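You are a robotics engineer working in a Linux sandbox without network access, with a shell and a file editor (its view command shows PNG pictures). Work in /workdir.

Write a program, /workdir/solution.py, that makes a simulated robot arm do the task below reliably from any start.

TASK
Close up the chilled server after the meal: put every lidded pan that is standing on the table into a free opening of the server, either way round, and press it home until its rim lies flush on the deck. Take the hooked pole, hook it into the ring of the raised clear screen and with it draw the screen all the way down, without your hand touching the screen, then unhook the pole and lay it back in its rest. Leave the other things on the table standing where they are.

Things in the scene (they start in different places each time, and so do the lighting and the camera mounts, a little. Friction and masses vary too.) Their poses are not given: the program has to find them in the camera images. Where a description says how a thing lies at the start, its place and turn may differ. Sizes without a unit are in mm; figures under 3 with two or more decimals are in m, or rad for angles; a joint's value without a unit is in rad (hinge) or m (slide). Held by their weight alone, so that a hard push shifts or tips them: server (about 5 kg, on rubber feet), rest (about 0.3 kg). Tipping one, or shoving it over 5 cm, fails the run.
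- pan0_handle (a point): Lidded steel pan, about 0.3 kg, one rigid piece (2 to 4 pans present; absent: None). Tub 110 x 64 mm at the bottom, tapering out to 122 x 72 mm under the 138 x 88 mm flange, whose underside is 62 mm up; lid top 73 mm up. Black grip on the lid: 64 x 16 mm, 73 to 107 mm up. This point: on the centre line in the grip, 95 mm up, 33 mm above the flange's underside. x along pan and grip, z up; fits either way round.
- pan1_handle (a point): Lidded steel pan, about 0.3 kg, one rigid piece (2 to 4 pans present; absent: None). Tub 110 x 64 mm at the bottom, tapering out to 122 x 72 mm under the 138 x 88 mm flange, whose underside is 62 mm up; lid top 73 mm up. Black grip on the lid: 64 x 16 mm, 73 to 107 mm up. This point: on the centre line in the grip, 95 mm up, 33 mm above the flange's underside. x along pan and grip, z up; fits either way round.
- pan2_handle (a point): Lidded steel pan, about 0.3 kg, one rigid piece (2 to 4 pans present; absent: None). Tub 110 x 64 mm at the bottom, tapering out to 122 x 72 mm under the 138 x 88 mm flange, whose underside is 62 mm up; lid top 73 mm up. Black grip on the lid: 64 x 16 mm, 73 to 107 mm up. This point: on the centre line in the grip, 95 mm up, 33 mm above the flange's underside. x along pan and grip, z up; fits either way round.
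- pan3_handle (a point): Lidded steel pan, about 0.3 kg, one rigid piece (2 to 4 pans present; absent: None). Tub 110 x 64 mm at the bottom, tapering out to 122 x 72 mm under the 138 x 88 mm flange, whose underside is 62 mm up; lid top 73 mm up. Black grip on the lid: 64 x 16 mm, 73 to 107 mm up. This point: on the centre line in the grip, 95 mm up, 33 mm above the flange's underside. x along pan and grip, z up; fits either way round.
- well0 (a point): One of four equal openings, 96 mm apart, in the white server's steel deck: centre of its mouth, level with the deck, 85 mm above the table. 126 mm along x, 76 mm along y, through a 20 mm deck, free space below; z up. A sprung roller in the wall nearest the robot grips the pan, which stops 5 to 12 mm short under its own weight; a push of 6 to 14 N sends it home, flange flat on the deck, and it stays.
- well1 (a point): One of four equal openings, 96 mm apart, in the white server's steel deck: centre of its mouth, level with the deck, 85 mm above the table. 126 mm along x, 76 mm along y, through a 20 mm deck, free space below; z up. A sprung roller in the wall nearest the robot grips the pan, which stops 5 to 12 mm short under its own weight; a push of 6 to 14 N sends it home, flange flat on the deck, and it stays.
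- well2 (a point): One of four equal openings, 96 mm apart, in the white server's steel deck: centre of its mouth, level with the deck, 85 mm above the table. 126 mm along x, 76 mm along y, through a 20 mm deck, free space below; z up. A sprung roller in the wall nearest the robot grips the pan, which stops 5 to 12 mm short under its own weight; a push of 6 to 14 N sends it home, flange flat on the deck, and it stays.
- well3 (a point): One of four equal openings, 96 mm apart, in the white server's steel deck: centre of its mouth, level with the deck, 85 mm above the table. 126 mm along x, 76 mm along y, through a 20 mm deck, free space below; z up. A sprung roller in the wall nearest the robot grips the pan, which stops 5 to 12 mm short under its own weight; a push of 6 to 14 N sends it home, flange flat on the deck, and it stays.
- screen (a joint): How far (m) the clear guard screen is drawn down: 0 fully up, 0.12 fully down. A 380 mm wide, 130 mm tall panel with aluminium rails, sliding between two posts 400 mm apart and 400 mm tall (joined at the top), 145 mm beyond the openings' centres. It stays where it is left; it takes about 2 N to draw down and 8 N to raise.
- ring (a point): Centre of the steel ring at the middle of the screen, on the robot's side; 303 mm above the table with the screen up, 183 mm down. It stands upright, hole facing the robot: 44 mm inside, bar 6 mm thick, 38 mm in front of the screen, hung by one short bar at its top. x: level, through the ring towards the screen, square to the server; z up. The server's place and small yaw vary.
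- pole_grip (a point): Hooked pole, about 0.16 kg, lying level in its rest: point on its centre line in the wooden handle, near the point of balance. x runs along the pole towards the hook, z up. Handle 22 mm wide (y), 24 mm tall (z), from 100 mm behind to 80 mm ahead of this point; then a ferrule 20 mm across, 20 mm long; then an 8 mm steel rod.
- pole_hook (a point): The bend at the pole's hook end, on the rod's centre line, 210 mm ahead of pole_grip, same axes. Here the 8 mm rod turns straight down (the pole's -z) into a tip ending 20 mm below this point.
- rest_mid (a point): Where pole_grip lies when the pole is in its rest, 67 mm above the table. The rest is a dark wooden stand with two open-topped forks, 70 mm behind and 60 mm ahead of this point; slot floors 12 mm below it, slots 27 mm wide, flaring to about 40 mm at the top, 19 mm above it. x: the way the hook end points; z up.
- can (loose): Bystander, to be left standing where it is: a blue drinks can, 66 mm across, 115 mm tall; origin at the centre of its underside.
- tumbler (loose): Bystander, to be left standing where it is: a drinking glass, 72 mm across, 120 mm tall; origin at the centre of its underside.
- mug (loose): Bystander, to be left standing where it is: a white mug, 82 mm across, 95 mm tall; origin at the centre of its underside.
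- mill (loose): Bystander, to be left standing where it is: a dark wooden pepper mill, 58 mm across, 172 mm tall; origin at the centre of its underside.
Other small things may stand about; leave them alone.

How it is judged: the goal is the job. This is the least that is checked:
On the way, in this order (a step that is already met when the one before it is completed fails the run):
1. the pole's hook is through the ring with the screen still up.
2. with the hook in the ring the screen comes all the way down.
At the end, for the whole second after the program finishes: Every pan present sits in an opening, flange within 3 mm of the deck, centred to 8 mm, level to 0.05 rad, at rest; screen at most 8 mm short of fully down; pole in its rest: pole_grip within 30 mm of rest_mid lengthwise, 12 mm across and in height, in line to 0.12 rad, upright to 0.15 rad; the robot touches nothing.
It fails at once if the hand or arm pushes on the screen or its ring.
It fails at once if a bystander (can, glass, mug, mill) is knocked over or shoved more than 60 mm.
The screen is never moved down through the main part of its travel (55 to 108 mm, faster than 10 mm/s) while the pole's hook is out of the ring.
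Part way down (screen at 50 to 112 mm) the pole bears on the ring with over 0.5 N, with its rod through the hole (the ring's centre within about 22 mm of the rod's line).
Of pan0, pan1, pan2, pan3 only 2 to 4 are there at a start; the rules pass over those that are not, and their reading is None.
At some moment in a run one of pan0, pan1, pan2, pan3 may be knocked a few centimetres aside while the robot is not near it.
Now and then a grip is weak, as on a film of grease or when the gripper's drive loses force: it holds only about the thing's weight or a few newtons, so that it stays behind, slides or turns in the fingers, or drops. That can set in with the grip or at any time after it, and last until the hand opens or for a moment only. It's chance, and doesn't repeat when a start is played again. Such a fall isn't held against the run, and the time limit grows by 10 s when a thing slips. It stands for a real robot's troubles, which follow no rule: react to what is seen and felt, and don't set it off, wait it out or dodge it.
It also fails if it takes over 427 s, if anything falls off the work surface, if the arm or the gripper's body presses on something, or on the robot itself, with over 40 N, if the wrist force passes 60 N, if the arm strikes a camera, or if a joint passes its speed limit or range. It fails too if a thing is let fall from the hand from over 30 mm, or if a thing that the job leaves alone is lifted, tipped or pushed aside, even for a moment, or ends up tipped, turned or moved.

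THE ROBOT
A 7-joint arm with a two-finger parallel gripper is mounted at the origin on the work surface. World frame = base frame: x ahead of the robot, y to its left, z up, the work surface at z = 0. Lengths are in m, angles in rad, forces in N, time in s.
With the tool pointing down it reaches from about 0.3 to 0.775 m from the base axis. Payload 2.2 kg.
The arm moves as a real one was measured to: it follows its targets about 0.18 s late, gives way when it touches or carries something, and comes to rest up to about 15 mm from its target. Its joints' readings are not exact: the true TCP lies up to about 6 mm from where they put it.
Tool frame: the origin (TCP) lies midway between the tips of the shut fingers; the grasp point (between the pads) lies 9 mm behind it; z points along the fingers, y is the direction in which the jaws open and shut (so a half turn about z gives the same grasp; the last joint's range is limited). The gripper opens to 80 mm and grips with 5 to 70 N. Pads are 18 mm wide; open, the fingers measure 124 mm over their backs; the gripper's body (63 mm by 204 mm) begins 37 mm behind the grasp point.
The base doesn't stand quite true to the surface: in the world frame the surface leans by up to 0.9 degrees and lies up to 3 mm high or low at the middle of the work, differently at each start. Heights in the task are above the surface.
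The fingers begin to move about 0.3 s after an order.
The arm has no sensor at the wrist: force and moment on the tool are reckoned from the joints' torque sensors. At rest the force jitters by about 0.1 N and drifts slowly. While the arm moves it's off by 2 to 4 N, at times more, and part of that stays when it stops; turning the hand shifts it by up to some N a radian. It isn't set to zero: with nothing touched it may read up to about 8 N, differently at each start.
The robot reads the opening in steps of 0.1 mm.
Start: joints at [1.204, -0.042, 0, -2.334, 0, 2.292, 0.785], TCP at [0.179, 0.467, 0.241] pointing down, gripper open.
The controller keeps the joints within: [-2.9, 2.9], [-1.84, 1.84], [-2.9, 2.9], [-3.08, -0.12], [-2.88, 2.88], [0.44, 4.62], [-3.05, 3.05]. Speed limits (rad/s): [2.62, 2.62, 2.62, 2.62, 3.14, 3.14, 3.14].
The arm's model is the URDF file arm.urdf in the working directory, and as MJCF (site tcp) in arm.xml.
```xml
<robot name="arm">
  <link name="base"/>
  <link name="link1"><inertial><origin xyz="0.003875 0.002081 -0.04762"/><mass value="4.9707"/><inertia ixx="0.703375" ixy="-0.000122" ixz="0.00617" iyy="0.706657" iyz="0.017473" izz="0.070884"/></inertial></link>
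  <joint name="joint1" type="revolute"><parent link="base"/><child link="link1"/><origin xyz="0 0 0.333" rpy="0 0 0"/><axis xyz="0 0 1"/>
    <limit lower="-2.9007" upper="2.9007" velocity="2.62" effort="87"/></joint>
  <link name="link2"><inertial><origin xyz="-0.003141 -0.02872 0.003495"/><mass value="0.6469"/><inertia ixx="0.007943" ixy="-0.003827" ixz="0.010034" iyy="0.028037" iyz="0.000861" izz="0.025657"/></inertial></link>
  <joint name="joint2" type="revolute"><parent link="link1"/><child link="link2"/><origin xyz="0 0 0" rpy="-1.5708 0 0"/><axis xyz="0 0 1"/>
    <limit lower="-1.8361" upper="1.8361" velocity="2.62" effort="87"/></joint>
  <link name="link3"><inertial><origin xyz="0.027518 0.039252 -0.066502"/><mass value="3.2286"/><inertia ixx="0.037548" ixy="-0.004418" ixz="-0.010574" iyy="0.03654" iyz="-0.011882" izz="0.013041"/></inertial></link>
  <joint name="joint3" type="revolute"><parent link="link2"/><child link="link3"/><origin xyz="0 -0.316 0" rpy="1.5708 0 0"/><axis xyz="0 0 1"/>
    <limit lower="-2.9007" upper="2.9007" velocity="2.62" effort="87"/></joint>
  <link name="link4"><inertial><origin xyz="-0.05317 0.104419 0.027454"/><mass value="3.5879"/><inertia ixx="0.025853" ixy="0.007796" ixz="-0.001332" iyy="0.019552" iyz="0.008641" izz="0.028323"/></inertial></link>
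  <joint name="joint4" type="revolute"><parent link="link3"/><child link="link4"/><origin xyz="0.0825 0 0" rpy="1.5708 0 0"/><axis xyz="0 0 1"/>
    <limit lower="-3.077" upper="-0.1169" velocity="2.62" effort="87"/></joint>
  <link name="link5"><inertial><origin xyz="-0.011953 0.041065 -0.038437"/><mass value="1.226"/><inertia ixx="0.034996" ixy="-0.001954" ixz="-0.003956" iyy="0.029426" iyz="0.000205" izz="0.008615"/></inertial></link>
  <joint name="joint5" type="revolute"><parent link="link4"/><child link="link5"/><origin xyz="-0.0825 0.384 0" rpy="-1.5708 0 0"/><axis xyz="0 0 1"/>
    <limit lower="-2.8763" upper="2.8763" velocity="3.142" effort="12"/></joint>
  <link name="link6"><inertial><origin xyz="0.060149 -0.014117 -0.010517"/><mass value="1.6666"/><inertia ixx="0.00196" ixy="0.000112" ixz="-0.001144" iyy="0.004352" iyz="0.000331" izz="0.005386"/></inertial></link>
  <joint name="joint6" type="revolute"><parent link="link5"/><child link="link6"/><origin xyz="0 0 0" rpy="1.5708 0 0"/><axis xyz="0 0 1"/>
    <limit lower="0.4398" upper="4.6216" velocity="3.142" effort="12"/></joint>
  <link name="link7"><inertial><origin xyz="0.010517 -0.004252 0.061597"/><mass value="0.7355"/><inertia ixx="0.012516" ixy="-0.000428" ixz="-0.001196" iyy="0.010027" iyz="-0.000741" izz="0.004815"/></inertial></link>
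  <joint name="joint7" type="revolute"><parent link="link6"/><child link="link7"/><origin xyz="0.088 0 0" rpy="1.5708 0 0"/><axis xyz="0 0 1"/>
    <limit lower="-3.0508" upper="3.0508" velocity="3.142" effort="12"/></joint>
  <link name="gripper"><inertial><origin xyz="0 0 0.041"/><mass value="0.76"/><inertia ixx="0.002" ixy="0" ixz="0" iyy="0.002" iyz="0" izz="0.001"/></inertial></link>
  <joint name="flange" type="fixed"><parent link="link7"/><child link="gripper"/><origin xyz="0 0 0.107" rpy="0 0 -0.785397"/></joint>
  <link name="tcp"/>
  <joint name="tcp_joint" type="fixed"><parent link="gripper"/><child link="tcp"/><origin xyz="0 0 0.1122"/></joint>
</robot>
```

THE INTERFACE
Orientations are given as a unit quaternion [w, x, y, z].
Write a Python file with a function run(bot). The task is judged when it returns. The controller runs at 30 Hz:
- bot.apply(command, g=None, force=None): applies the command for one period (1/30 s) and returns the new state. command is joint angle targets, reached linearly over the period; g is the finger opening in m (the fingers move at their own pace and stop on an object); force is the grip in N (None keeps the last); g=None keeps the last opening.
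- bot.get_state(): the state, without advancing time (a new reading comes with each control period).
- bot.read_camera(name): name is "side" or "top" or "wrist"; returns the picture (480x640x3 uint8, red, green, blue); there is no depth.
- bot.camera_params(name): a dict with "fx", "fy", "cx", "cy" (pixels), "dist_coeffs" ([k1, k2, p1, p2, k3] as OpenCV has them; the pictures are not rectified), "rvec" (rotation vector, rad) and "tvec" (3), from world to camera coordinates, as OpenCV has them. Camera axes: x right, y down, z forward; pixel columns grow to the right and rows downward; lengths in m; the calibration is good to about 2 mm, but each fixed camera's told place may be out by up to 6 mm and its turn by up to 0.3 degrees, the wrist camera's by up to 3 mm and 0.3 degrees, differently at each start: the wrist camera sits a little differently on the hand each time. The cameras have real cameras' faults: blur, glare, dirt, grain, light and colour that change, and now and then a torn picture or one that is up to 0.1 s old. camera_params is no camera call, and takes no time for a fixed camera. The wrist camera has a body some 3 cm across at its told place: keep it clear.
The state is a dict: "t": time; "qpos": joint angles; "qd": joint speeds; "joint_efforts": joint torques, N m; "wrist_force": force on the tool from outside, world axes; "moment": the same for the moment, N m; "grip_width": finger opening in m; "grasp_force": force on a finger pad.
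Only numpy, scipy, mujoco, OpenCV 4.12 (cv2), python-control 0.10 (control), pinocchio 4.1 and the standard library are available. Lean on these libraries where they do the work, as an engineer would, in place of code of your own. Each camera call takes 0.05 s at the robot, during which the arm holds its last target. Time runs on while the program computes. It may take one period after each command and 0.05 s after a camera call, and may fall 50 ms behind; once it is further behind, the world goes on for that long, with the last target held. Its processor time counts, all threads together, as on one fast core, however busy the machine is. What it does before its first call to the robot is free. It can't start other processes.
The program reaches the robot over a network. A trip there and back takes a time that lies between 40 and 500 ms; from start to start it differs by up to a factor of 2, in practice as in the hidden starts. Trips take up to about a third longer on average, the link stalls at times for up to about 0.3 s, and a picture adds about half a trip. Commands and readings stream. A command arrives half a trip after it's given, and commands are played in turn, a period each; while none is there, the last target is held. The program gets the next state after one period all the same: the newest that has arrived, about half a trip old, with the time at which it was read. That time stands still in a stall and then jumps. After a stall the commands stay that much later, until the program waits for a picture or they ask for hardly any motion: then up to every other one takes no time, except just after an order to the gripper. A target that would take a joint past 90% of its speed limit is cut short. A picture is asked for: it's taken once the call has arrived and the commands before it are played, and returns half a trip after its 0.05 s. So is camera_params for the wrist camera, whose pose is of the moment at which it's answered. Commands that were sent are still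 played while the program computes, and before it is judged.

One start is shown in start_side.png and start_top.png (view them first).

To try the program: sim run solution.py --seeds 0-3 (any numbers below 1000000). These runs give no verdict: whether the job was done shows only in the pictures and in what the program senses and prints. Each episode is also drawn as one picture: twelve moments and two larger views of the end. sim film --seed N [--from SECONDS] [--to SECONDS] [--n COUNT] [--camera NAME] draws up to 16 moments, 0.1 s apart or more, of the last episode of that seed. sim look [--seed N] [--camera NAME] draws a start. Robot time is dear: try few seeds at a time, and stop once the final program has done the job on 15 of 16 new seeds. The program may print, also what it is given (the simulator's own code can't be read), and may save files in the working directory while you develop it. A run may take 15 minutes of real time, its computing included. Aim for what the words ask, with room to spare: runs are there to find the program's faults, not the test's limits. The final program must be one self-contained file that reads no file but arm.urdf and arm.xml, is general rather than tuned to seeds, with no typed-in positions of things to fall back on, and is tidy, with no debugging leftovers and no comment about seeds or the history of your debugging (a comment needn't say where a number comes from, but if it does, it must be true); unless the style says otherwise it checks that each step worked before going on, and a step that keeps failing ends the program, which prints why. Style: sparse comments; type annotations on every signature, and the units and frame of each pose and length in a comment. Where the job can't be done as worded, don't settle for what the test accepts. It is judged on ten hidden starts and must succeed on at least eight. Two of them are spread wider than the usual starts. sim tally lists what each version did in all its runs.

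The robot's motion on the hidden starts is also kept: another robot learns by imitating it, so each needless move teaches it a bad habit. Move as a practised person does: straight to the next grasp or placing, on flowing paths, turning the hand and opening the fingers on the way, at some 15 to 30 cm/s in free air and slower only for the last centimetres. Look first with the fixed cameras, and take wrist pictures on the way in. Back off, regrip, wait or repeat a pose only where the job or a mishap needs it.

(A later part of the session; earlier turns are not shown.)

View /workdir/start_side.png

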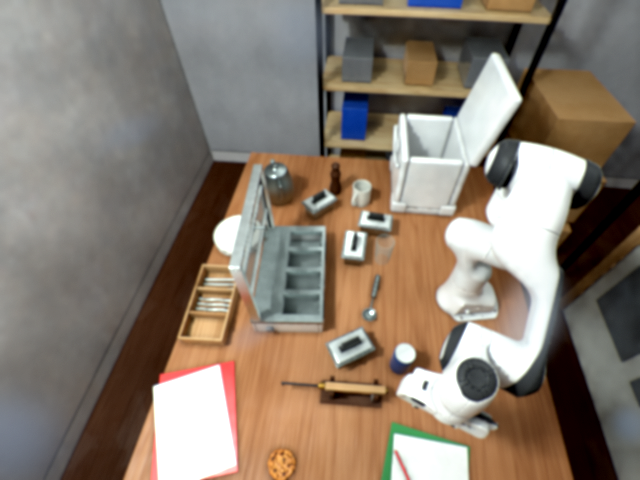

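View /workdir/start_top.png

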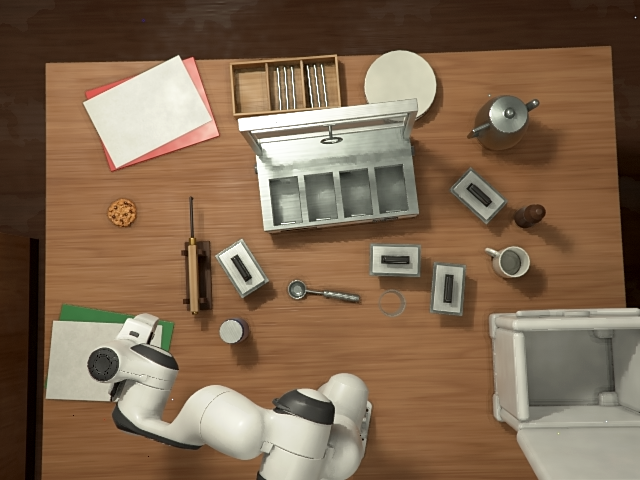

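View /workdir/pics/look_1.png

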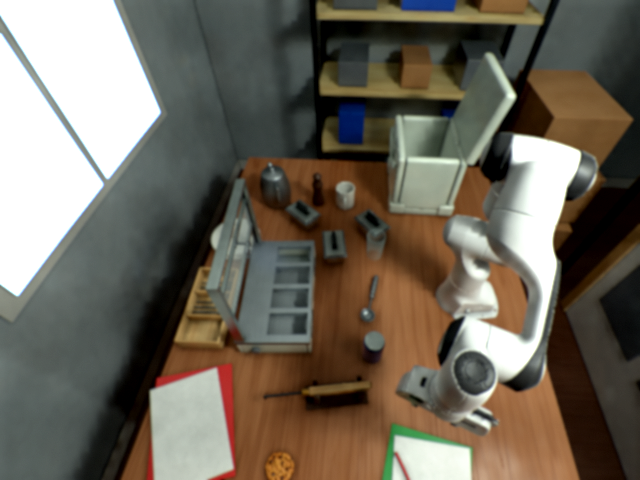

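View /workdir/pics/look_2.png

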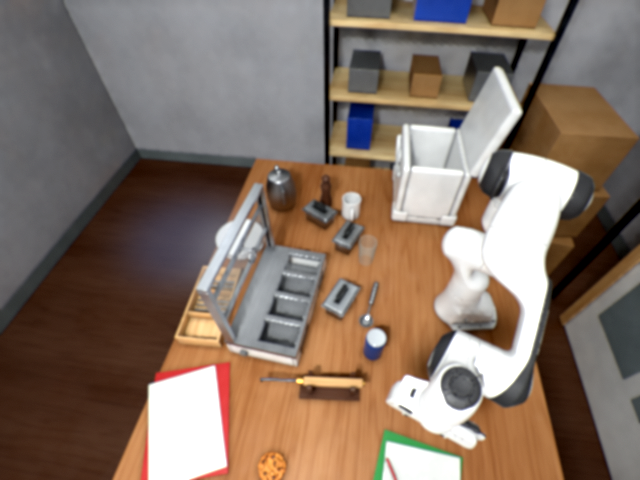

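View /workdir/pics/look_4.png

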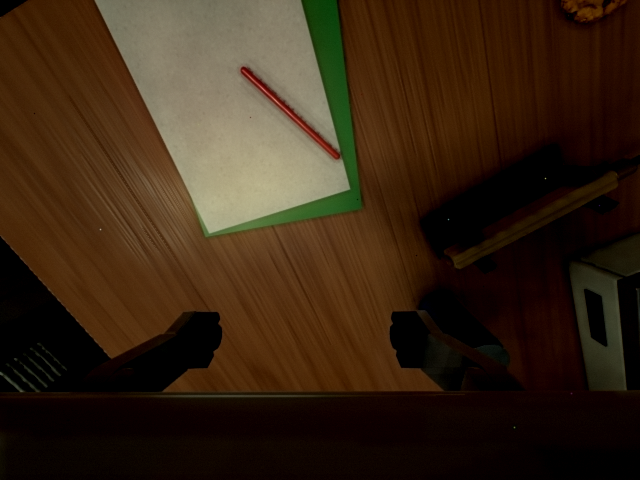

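```bash
cd /workdir; mkdir -p dev data; cat > dev/cap.py <<'E'
import numpy as np, pickle, os, time
def run(bot):
    d={}
    s=bot.get_state(); print(s)
    for c in ("top","side","wrist"):
        d[c]=[bot.read_camera(c) for _ in range(2 if c=="top" else 1)]
        d[c+"_p"]=bot.camera_params(c); print(c,d[c+"_p"],bot.get_state()["t"])
    d["s"]=s
    pickle.dump(d,open("/workdir/data/cap_%d.pkl"%time.time_ns(),"wb"))
E
time sim run dev/cap.py --seeds 0-3; ls data pics; sim tally
```

```text
seed 0: ran (3.28 s)
  peaks (forces smoothed over 0.04 s; joint_speed as a share of its limit): {'wrist_N': 0.03, 'joint_speed': 0.0}
  printed:
    {'t': 0.0, 'qpos': array([ 1.20387553e+00, -4.27593907e-02,  1.43749593e-04, -2.33357569e+00,
           -1.02923095e-07,  2.29244533e+00,  7.85445996e-01]), 'qd': array([-1.18416249e-03, -9.49519403e-04, -1.18711745e-03,  1.59928944e-05,
            5.39864930e-04,  2.03987354e-03, -4.79956024e-05]), 'joint_efforts': array([  0.42442247, -27.26528484,   0.37789515,  20.54358746,
             0.60673483,   1.95632256,   0.08812621]), 'wrist_force': array([ 1.34482114,  1.09116085, -1.7324174 ]), 'moment': array([ 0.13448583, -0.29993791, -0.08515492]), 'grasp_force': 0.0, 'grip_width': 0.080444}
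    top {'fx': 760.6, 'fy': 760.6, 'cx': 347.9, 'cy': 228.9, 'dist_coeffs': array([0.0874, 0.    , 0.    , 0.    , 0.    ]), 'rvec': array([ 2.16347242, -2.18019991,  0.08952751]), 'tvec': array([-0.05951788,  0.48203587,  2.07759738])} 0.7167
    side {'fx': 334.0, 'fy': 334.0, 'cx': 330.64285714285717, 'cy': 248.07142857142858, 'dist_coeffs': array([-0.0295,  0.    ,  0.    ,  0.    ,  0.    ]), 'rvec': array([ 0.19562269, -2.92949414,  1.03034785]), 'tvec': array([0.45256044, 0.21658267, 1.21414053])} 1.15
    wrist {'fx': 233.44448105436572, 'fy': 233.00164744645798, 'cx': 316.55831960461285, 'cy': 242.27561779242174, 'dist_coeffs': array([0., 0., 0., 0., 0.]), 'rvec': array([-2.76498228,  0.51185731,  0.08861559]), 'tvec': array([-0.0027423 ,  0.43013415,  0.50394758])} 1.875
seed 1: ran (3.19 s)
  peaks (forces smoothed over 0.04 s; joint_speed as a share of its limit): {'wrist_N': 0.03, 'joint_speed': 0.0}
  printed:
    {'t': 0.0, 'qpos': array([ 1.20390515e+00, -4.27264466e-02,  1.05528885e-04, -2.33360258e+00,
            8.17861515e-06,  2.29252669e+00,  7.85387641e-01]), 'qd': array([-0.00102232, -0.00058187,  0.00111934,  0.00068053,  0.00069217,
            0.00156366,  0.0005962 ]), 'joint_efforts': array([ 3.40774232e-02, -2.65934325e+01, -6.30992976e-03,  2.15303804e+01,
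            4.32735710e-01,  2.57684238e+00,  7.70414564e-02]), 'wrist_force': array([-0.25014835, -2.10514144, -0.47545948]), 'moment': array([-0.08409958,  0.02450433, -0.09056716]), 'grasp_force': 0.0, 'grip_width': 0.080444}
    top {'fx': 760.6, 'fy': 760.6, 'cx': 347.9, 'cy': 228.9, 'dist_coeffs': array([0.0874, 0.    , 0.    , 0.    , 0.    ]), 'rvec': array([ 2.15556322, -2.19978197,  0.08774623]), 'tvec': array([-0.03499127,  0.47825739,  2.10011484])} 0.725
    side {'fx': 334.0, 'fy': 334.0, 'cx': 330.64285714285717, 'cy': 248.07142857142858, 'dist_coeffs': array([-0.0295,  0.    ,  0.    ,  0.    ,  0.    ]), 'rvec': array([ 0.13266762, -2.93139137,  1.03316642]), 'tvec': array([0.45967303, 0.18760887, 1.23856471])} 1.0917
    wrist {'fx': 233.44448105436572, 'fy': 233.00164744645798, 'cx': 316.55831960461285, 'cy': 242.27561779242174, 'dist_coeffs': array([0., 0., 0., 0., 0.]), 'rvec': array([-2.76498279,  0.51185342,  0.08861497]), 'tvec': array([-0.00274424,  0.43013515,  0.50394777])} 1.7833
seed 2: ran (3.17 s)
  peaks (forces smoothed over 0.04 s; joint_speed as a share of its limit): {'wrist_N': 0.04, 'joint_speed': 0.0}
  printed:
    {'t': 0.0, 'qpos': array([ 1.20394463e+00, -4.27327467e-02,  1.13669899e-04, -2.33357934e+00,
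           -2.41207826e-05,  2.29254690e+00,  7.85407260e-01]), 'qd': array([ 0.00070952,  0.00030292,  0.00074371, -0.00034345,  0.00101672,
            0.000665  , -0.00018573]), 'joint_efforts': array([ -0.10051821, -27.53920932,  -0.1345159 ,  21.18742105,
             0.36806504,   2.33271898,   0.16625586]), 'wrist_force': array([-0.11390199,  0.0733521 , -1.77011383]), 'moment': array([ 0.06024133,  0.12029529, -0.00111385]), 'grasp_force': 0.0, 'grip_width': 0.080444}
    top {'fx': 760.6, 'fy': 760.6, 'cx': 347.9, 'cy': 228.9, 'dist_coeffs': array([0.0874, 0.    , 0.    , 0.    , 0.    ]), 'rvec': array([ 2.1899123 , -2.15764309,  0.11105241]), 'tvec': array([-0.07120625,  0.48584913,  2.09713852])} 0.6833
    side {'fx': 334.0, 'fy': 334.0, 'cx': 330.64285714285717, 'cy': 248.07142857142858, 'dist_coeffs': array([-0.0295,  0.    ,  0.    ,  0.    ,  0.    ]), 'rvec': array([ 0.19796375, -2.91581007,  1.01576552]), 'tvec': array([0.46963211, 0.21722587, 1.24419577])} 1.125
    wrist {'fx': 233.44448105436572, 'fy': 233.00164744645798, 'cx': 316.55831960461285, 'cy': 242.27561779242174, 'dist_coeffs': array([0., 0., 0., 0., 0.]), 'rvec': array([-2.76498049,  0.51186864,  0.08861822]), 'tvec': array([-0.0027455 ,  0.43013251,  0.5039497 ])} 1.7583
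seed 3: ran (3.02 s)
  peaks (forces smoothed over 0.04 s; joint_speed as a share of its limit): {'wrist_N': 0.06, 'joint_speed': 0.0}
  printed:
    {'t': 0.0, 'qpos': array([ 1.20391624e+00, -4.27383281e-02,  2.00311970e-05, -2.33358389e+00,
            4.78560084e-05,  2.29250796e+00,  7.85416600e-01]), 'qd': array([ 2.87163473e-05, -1.69426049e-04, -2.68062284e-04, -9.94879605e-04,
            1.62230715e-04, -3.25241058e-05, -1.29226087e-04]), 'joint_efforts': array([  0.6208133 , -25.80749356,   0.59164425,  19.42249394,
             0.50228347,   1.84752581,   0.15692402]), 'wrist_force': array([0.83879651, 0.70217201, 1.45641821]), 'moment': array([ 0.09246849, -0.0893179 , -0.01680956]), 'grasp_force': 0.0, 'grip_width': 0.080444}
    top {'fx': 760.6, 'fy': 760.6, 'cx': 347.9, 'cy': 228.9, 'dist_coeffs': array([0.0874, 0.    , 0.    , 0.    , 0.    ]), 'rvec': array([ 2.19646441, -2.1462208 ,  0.0893643 ]), 'tvec': array([-0.05066956,  0.45736395,  2.09937474])} 0.6583
    side {'fx': 334.0, 'fy': 334.0, 'cx': 330.64285714285717, 'cy': 248.07142857142858, 'dist_coeffs': array([-0.0295,  0.    ,  0.    ,  0.    ,  0.    ]), 'rvec': array([ 0.17278309, -2.89265967,  1.07431085]), 'tvec': array([0.44000465, 0.22154302, 1.21447597])} 1.0417
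    wrist {'fx': 233.44448105436572, 'fy': 233.00164744645798, 'cx': 316.55831960461285, 'cy': 242.27561779242174, 'dist_coeffs': array([0., 0., 0., 0., 0.]), 'rvec': array([-2.76496612,  0.51195618,  0.08863684]), 'tvec': array([-0.00274208,  0.4301324 ,  0.50394807])} 1.6083
4 run
data:
cap_1799221124427101765.pkl
cap_1799221124743337572.pkl
cap_1799221124859545535.pkl
cap_1799221126117191244.pkl

pics:
look_1.png
look_2.png
look_3.png
look_4.png
version 1, dev/cap.py: 4 runs, on seeds 0-3; peak wrist force 0 N, highest fall 0 mm, largest shift of a thing to be left alone 0 mm
The program as it stands hasn't run.

real	0m8.819s
user	0m0.024s
sys	0m0.008s
```

```bash
cd /workdir; for s in $(seq 0 39); do p=$(sim look --seed $s --camera top | awk '{print $2}'); mv $p data/top_$s.png 2>/dev/null || cp $p data/top_$s.png; done; ls pics | head; python -c "
import cv2,numpy as np
for k in range(3):
    ims=[cv2.imread(f'data/top_{i}.png')[40:400,100:620] for i in range(k*12,k*12+12)]
    cv2.imwrite(f'data/m{k}.png',np.vstack([np.hstack(ims[i*3:i*3+3]) for i in range(4)]))
"
```

View /workdir/data/m0.png

View /workdir/data/m1.png

View /workdir/data/m2.png

```text
look_1.png
look_2.png
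look_3.png
look_4.png
```

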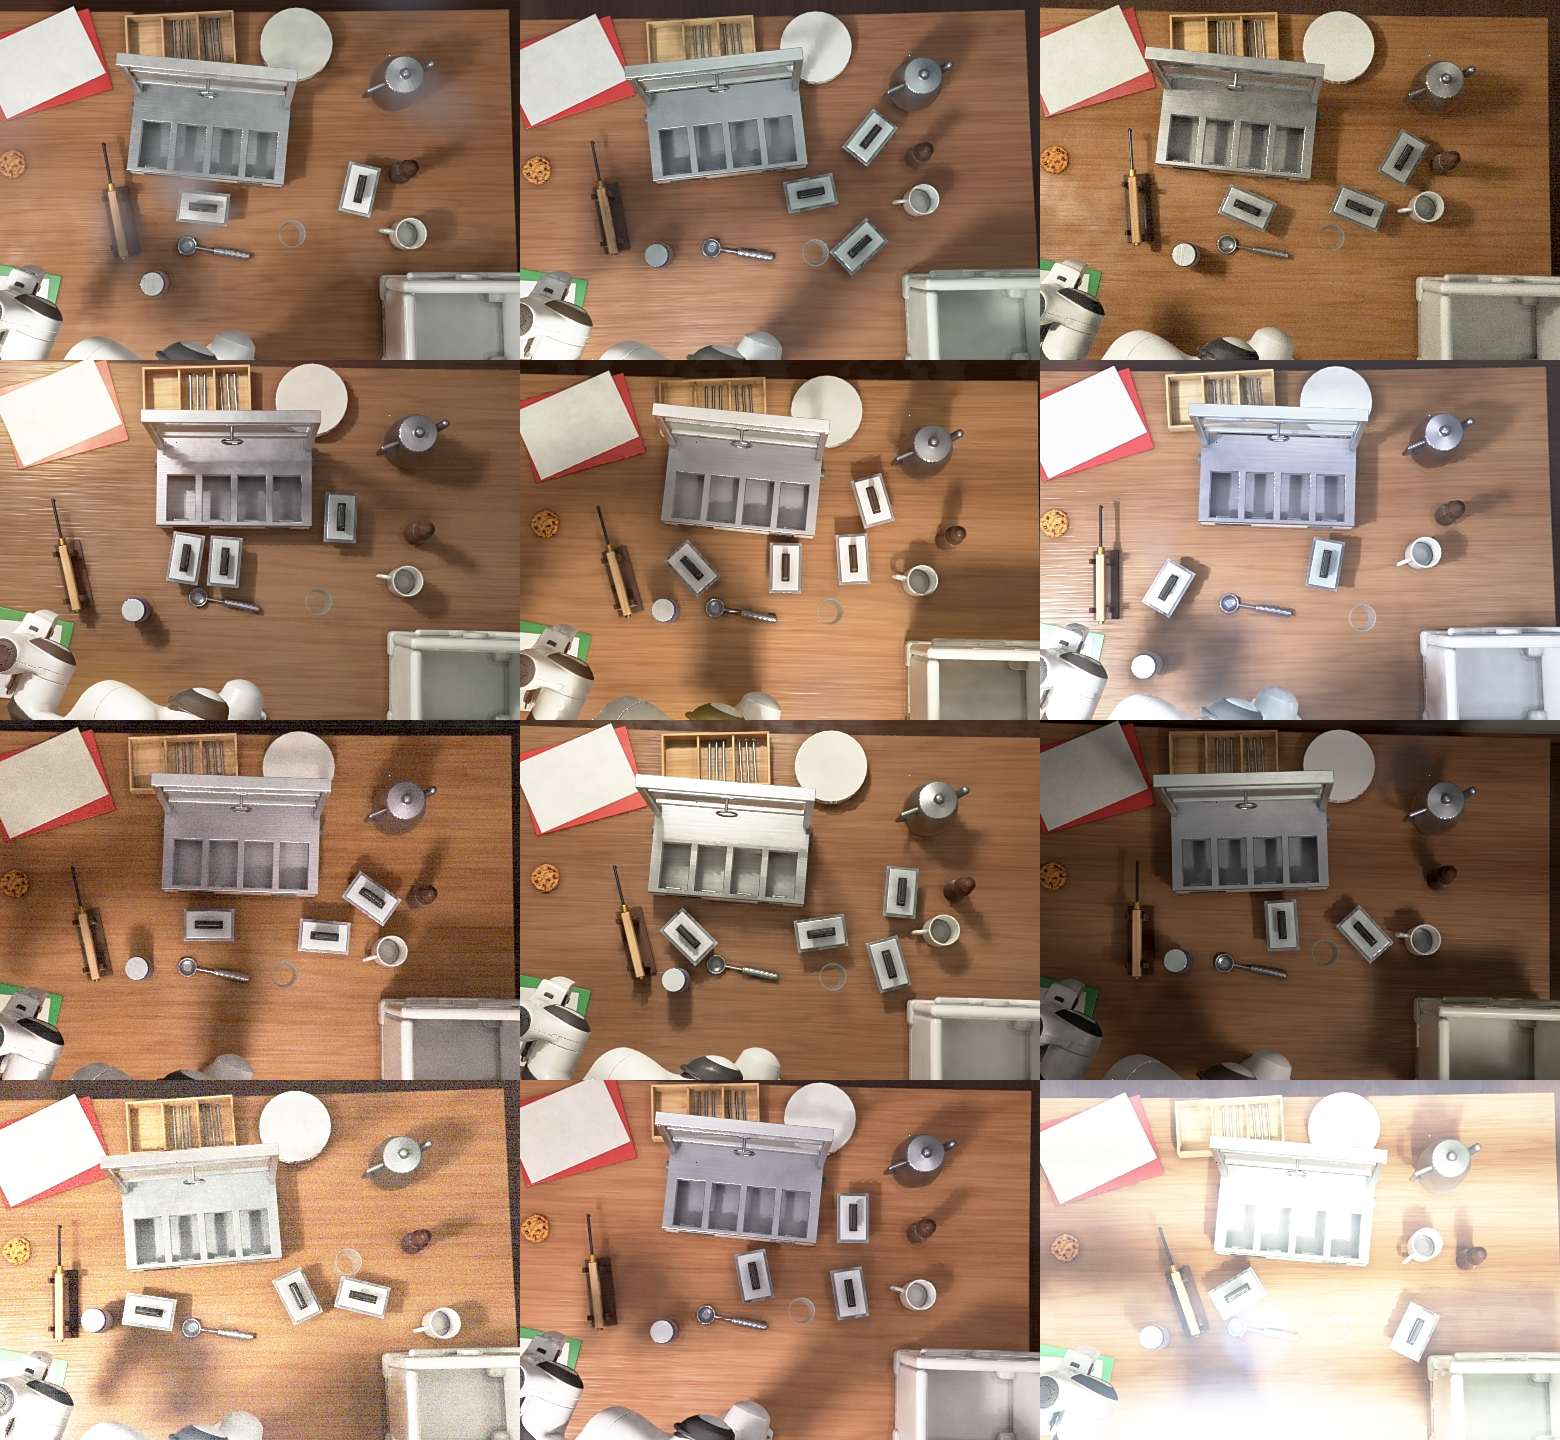

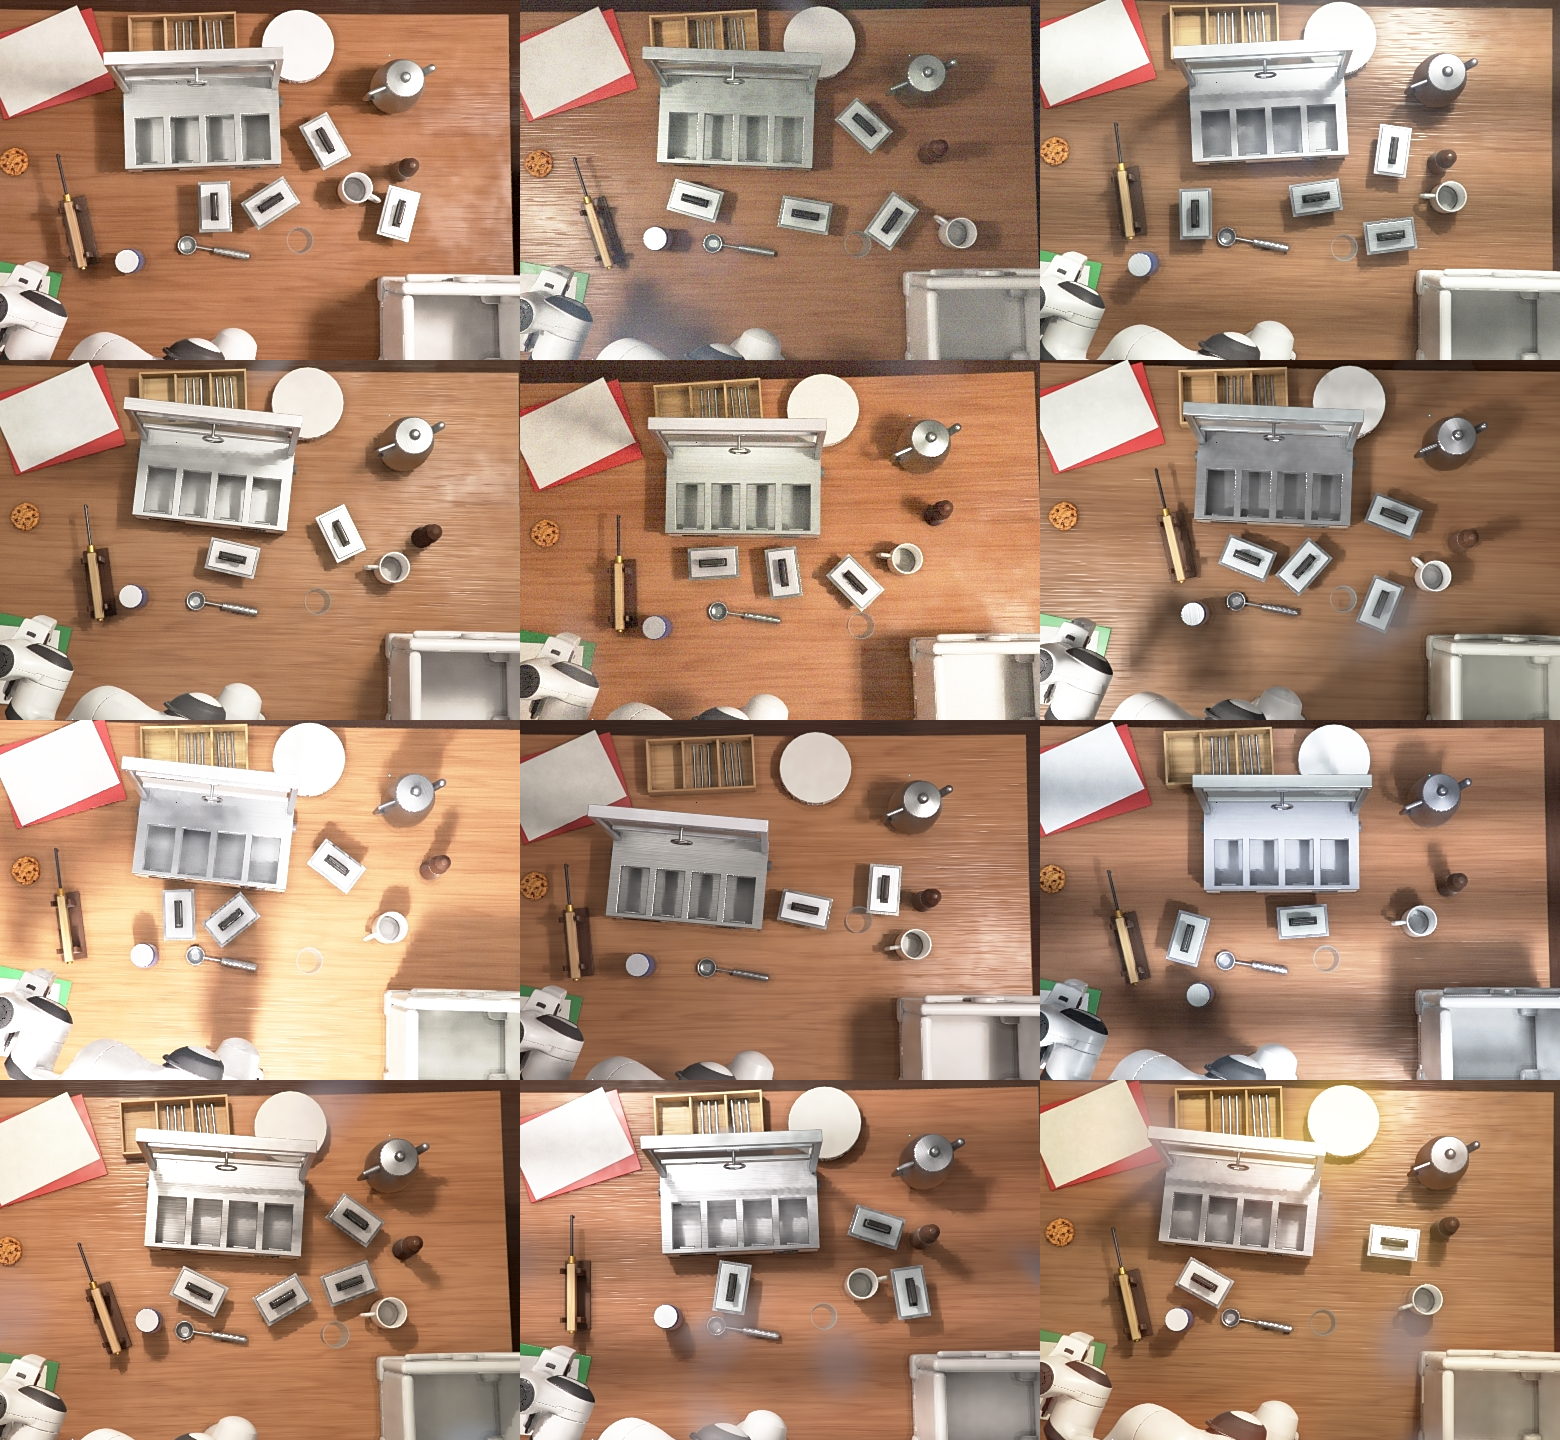

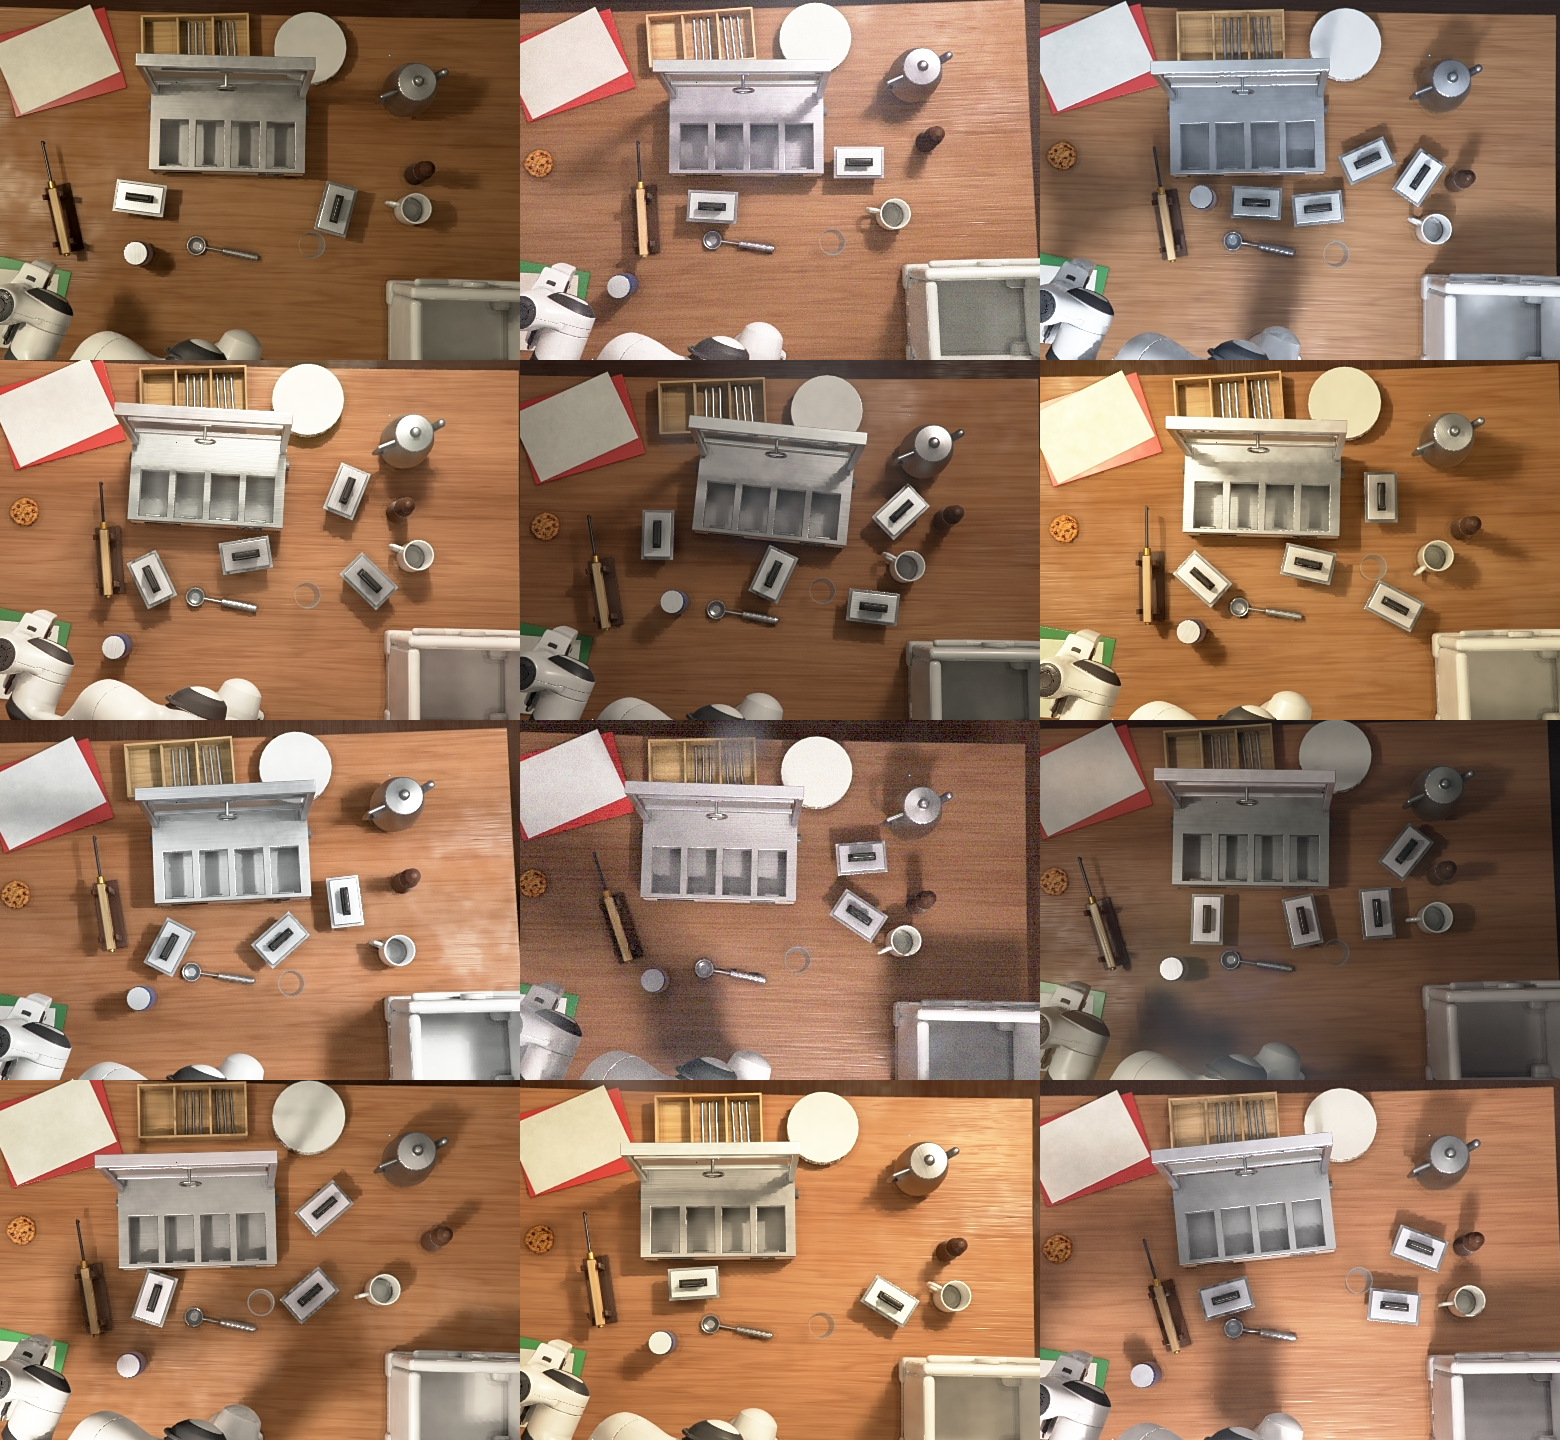

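```bash
cd /workdir; python -c "
import cv2,numpy as np,pickle,glob
from scipy.spatial.transform import Rotation as R
import mujoco
m=mujoco.MjModel.from_xml_path('arm.xml');d=mujoco.MjData(m)
for i,f in enumerate(sorted(glob.glob('data/cap*'))):
    D=pickle.load(open(f,'rb'))
    for c in ('top','side','wrist'):
        p=D[c+'_p'];Rm=R.from_rotvec(p['rvec']).as_matrix();C=-Rm.T@p['tvec'];print(c,C,Rm[2])
    d.qpos[:]=D['s']['qpos'];mujoco.mj_kinematics(m,d);Rt=d.site_xmat[0].reshape(3,3)
    print('tcp',d.site_xpos[0],Rt.round(3).tolist());print(Rt.T@(C-d.site_xpos[0]),(Rt.T@Rm.T).round(4).tolist())
im=cv2.imread('start_top.png')[80:340,160:560]
cv2.imwrite('data/z.png',cv2.resize(im,None,fx=4,fy=4,interpolation=cv2.INTER_CUBIC))
im=cv2.imread('start_side.png')[140:420,200:440]
cv2.imwrite('data/z2.png',cv2.resize(im,None,fx=4,fy=4,interpolation=cv2.INTER_CUBIC))
"
```

View /workdir/data/z.png

View /workdir/data/z2.png

```text
top [ 0.26774131 -0.05903896  2.13165487] [ 0.08994608  0.00894622 -0.99590646]
side [0.35075075 0.67345984 1.06820553] [ 0.08659947 -0.64743248 -0.75718671]
wrist [0.20787515 0.53249944 0.33498854] [-0.1189373  -0.30566522 -0.94468127]
tcp [0.17946811 0.46707847 0.24198625] [[0.359, 0.933, 0.001], [0.933, -0.359, 0.002], [0.002, -0.0, -1.0]]
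[ 0.07141161  0.00304362 -0.09288384] [[0.0005, -0.9441, -0.3296], [1.0, 0.001, -0.0013], [0.0016, -0.3296, 0.9441]]
top [ 0.28086132 -0.05524589  2.13475397] [ 0.09712131 -0.00412104 -0.99526402]
side [0.3800393  0.66095265 1.11106986] [ 0.08680956 -0.61538974 -0.78342809]
wrist [0.20784389 0.5325123  0.33499011] [-0.11891546 -0.3056736  -0.9446813 ]
tcp [0.17942219 0.46710671 0.24198886] [[0.359, 0.934, 0.001], [0.934, -0.359, 0.002], [0.002, 0.0, -1.0]]
[ 0.0714055   0.00308095 -0.09287993] [[0.0004, -0.9441, -0.3296], [1.0, 0.0009, -0.0014], [0.0016, -0.3296, 0.9441]]
top [ 0.30155284 -0.04822454  2.13241111] [ 0.08297274  0.00166526 -0.99655043]
side [0.40013547 0.66943875 1.08271985] [ 0.05717614 -0.62441769 -0.77899515]
wrist [0.20783736 0.5325169  0.33498733] [-0.11891169 -0.30567523 -0.94468125]
tcp [0.17943598 0.46708584 0.24197389] [[0.359, 0.933, 0.001], [0.933, -0.359, 0.002], [0.002, -0.0, -1.0]]
[ 0.07141753  0.00304705 -0.09289571] [[0.0004, -0.9441, -0.3295], [1.0, 0.0009, -0.0014], [0.0016, -0.3295, 0.9441]]
top [ 0.29312512 -0.07818236  2.1119368 ] [ 0.08977381  0.00712407 -0.9959367 ]
side [0.38739624 0.64525428 1.07676706] [ 0.06989608 -0.6214904  -0.78029752]
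wrist [0.20783666 0.53251604 0.33498756] [-0.1189125  -0.30567478 -0.94468129]
tcp [0.17943158 0.46708347 0.24199479] [[0.359, 0.933, 0.001], [0.933, -0.359, 0.002], [0.002, -0.0, -1.0]]
[ 0.07141836  0.00304752 -0.09287655] [[0.0005, -0.9441, -0.3295], [1.0, 0.001, -0.0014], [0.0016, -0.3295, 0.9441]]
```

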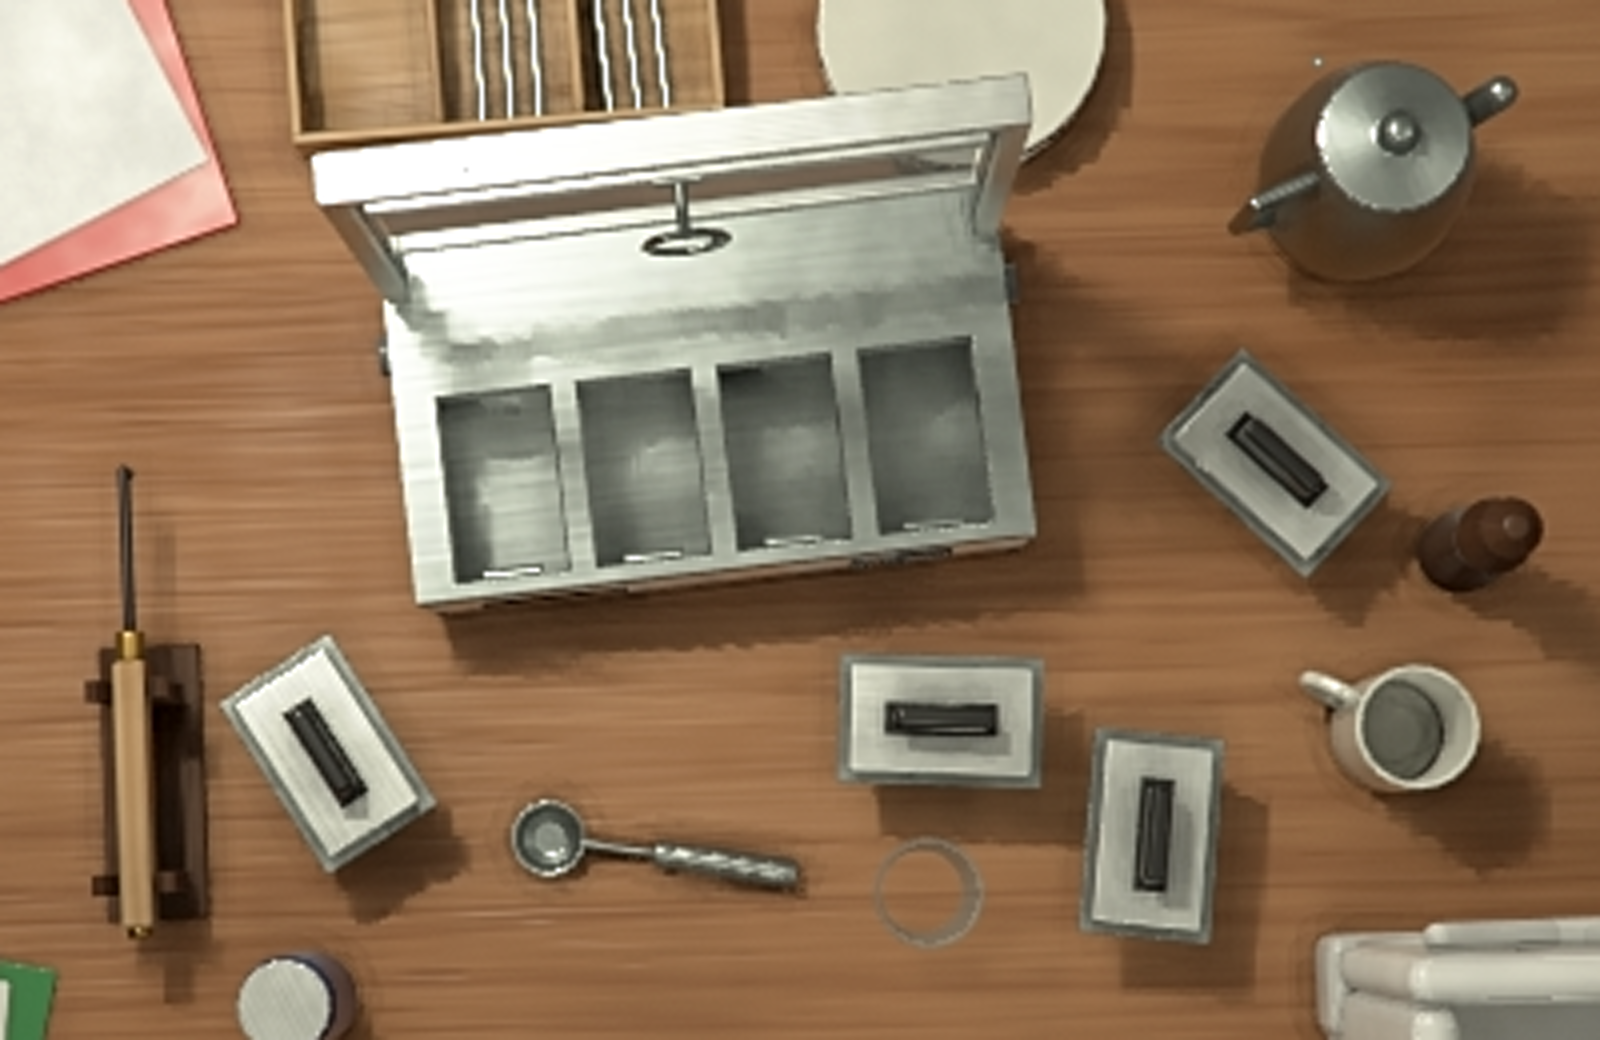

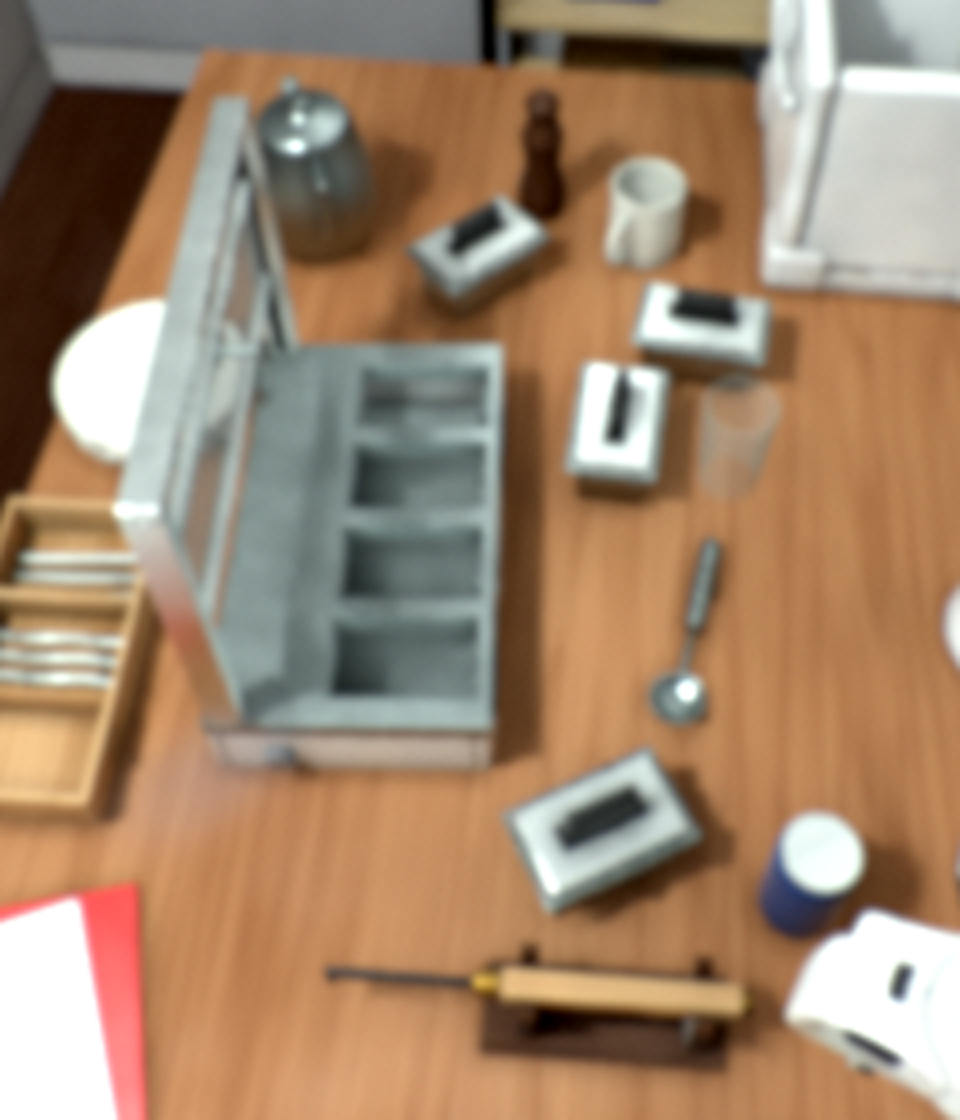

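```bash
cd /workdir; cat > dev/rect.py <<'E'
import cv2,numpy as np,pickle,glob
def rect(im,p,z,x0,x1,y0,y1,res):
    xs=np.arange(x1,x0,-res);ys=np.arange(y1,y0,-res)
    X,Y=np.meshgrid(xs,ys,indexing='ij');P=np.stack([X,Y,X*0+z],-1).reshape(-1,3)
    K=np.array([[p['fx'],0,p['cx']],[0,p['fy'],p['cy']],[0,0,1]])
    uv=cv2.projectPoints(P,p['rvec'],p['tvec'],K,p['dist_coeffs'])[0].reshape(*X.shape,2).astype(np.float32)
    return cv2.remap(im,uv[...,0],uv[...,1],cv2.INTER_CUBIC)
if __name__=='__main__':
  out=[]
  for f in sorted(glob.glob('data/cap*')):
    D=pickle.load(open(f,'rb'))
    r=rect(D['top'][0],D['top_p'],0.085,0.1,0.95,-0.7,0.6,0.00167)[...,::-1].copy()
    for x in np.arange(0.2,0.95,0.1):
        v=int((0.95-x)/0.00167);cv2.line(r,(0,v),(2000,v),(0,255,0),1);cv2.putText(r,'%.1f'%x,(0,v),0,0.5,(0,255,255))
    for y in np.arange(-0.6,0.6,0.1):
        v=int((0.6-y)/0.00167);cv2.line(r,(v,0),(v,2000),(0,255,0),1);cv2.putText(r,'%.1f'%y,(v,12),0,0.5,(0,255,255))
    out.append(r)
  cv2.imwrite('data/z.png',np.vstack([np.hstack(out[:2]),np.hstack(out[2:])]))
E
python dev/rect.py
```

View /workdir/data/z.png

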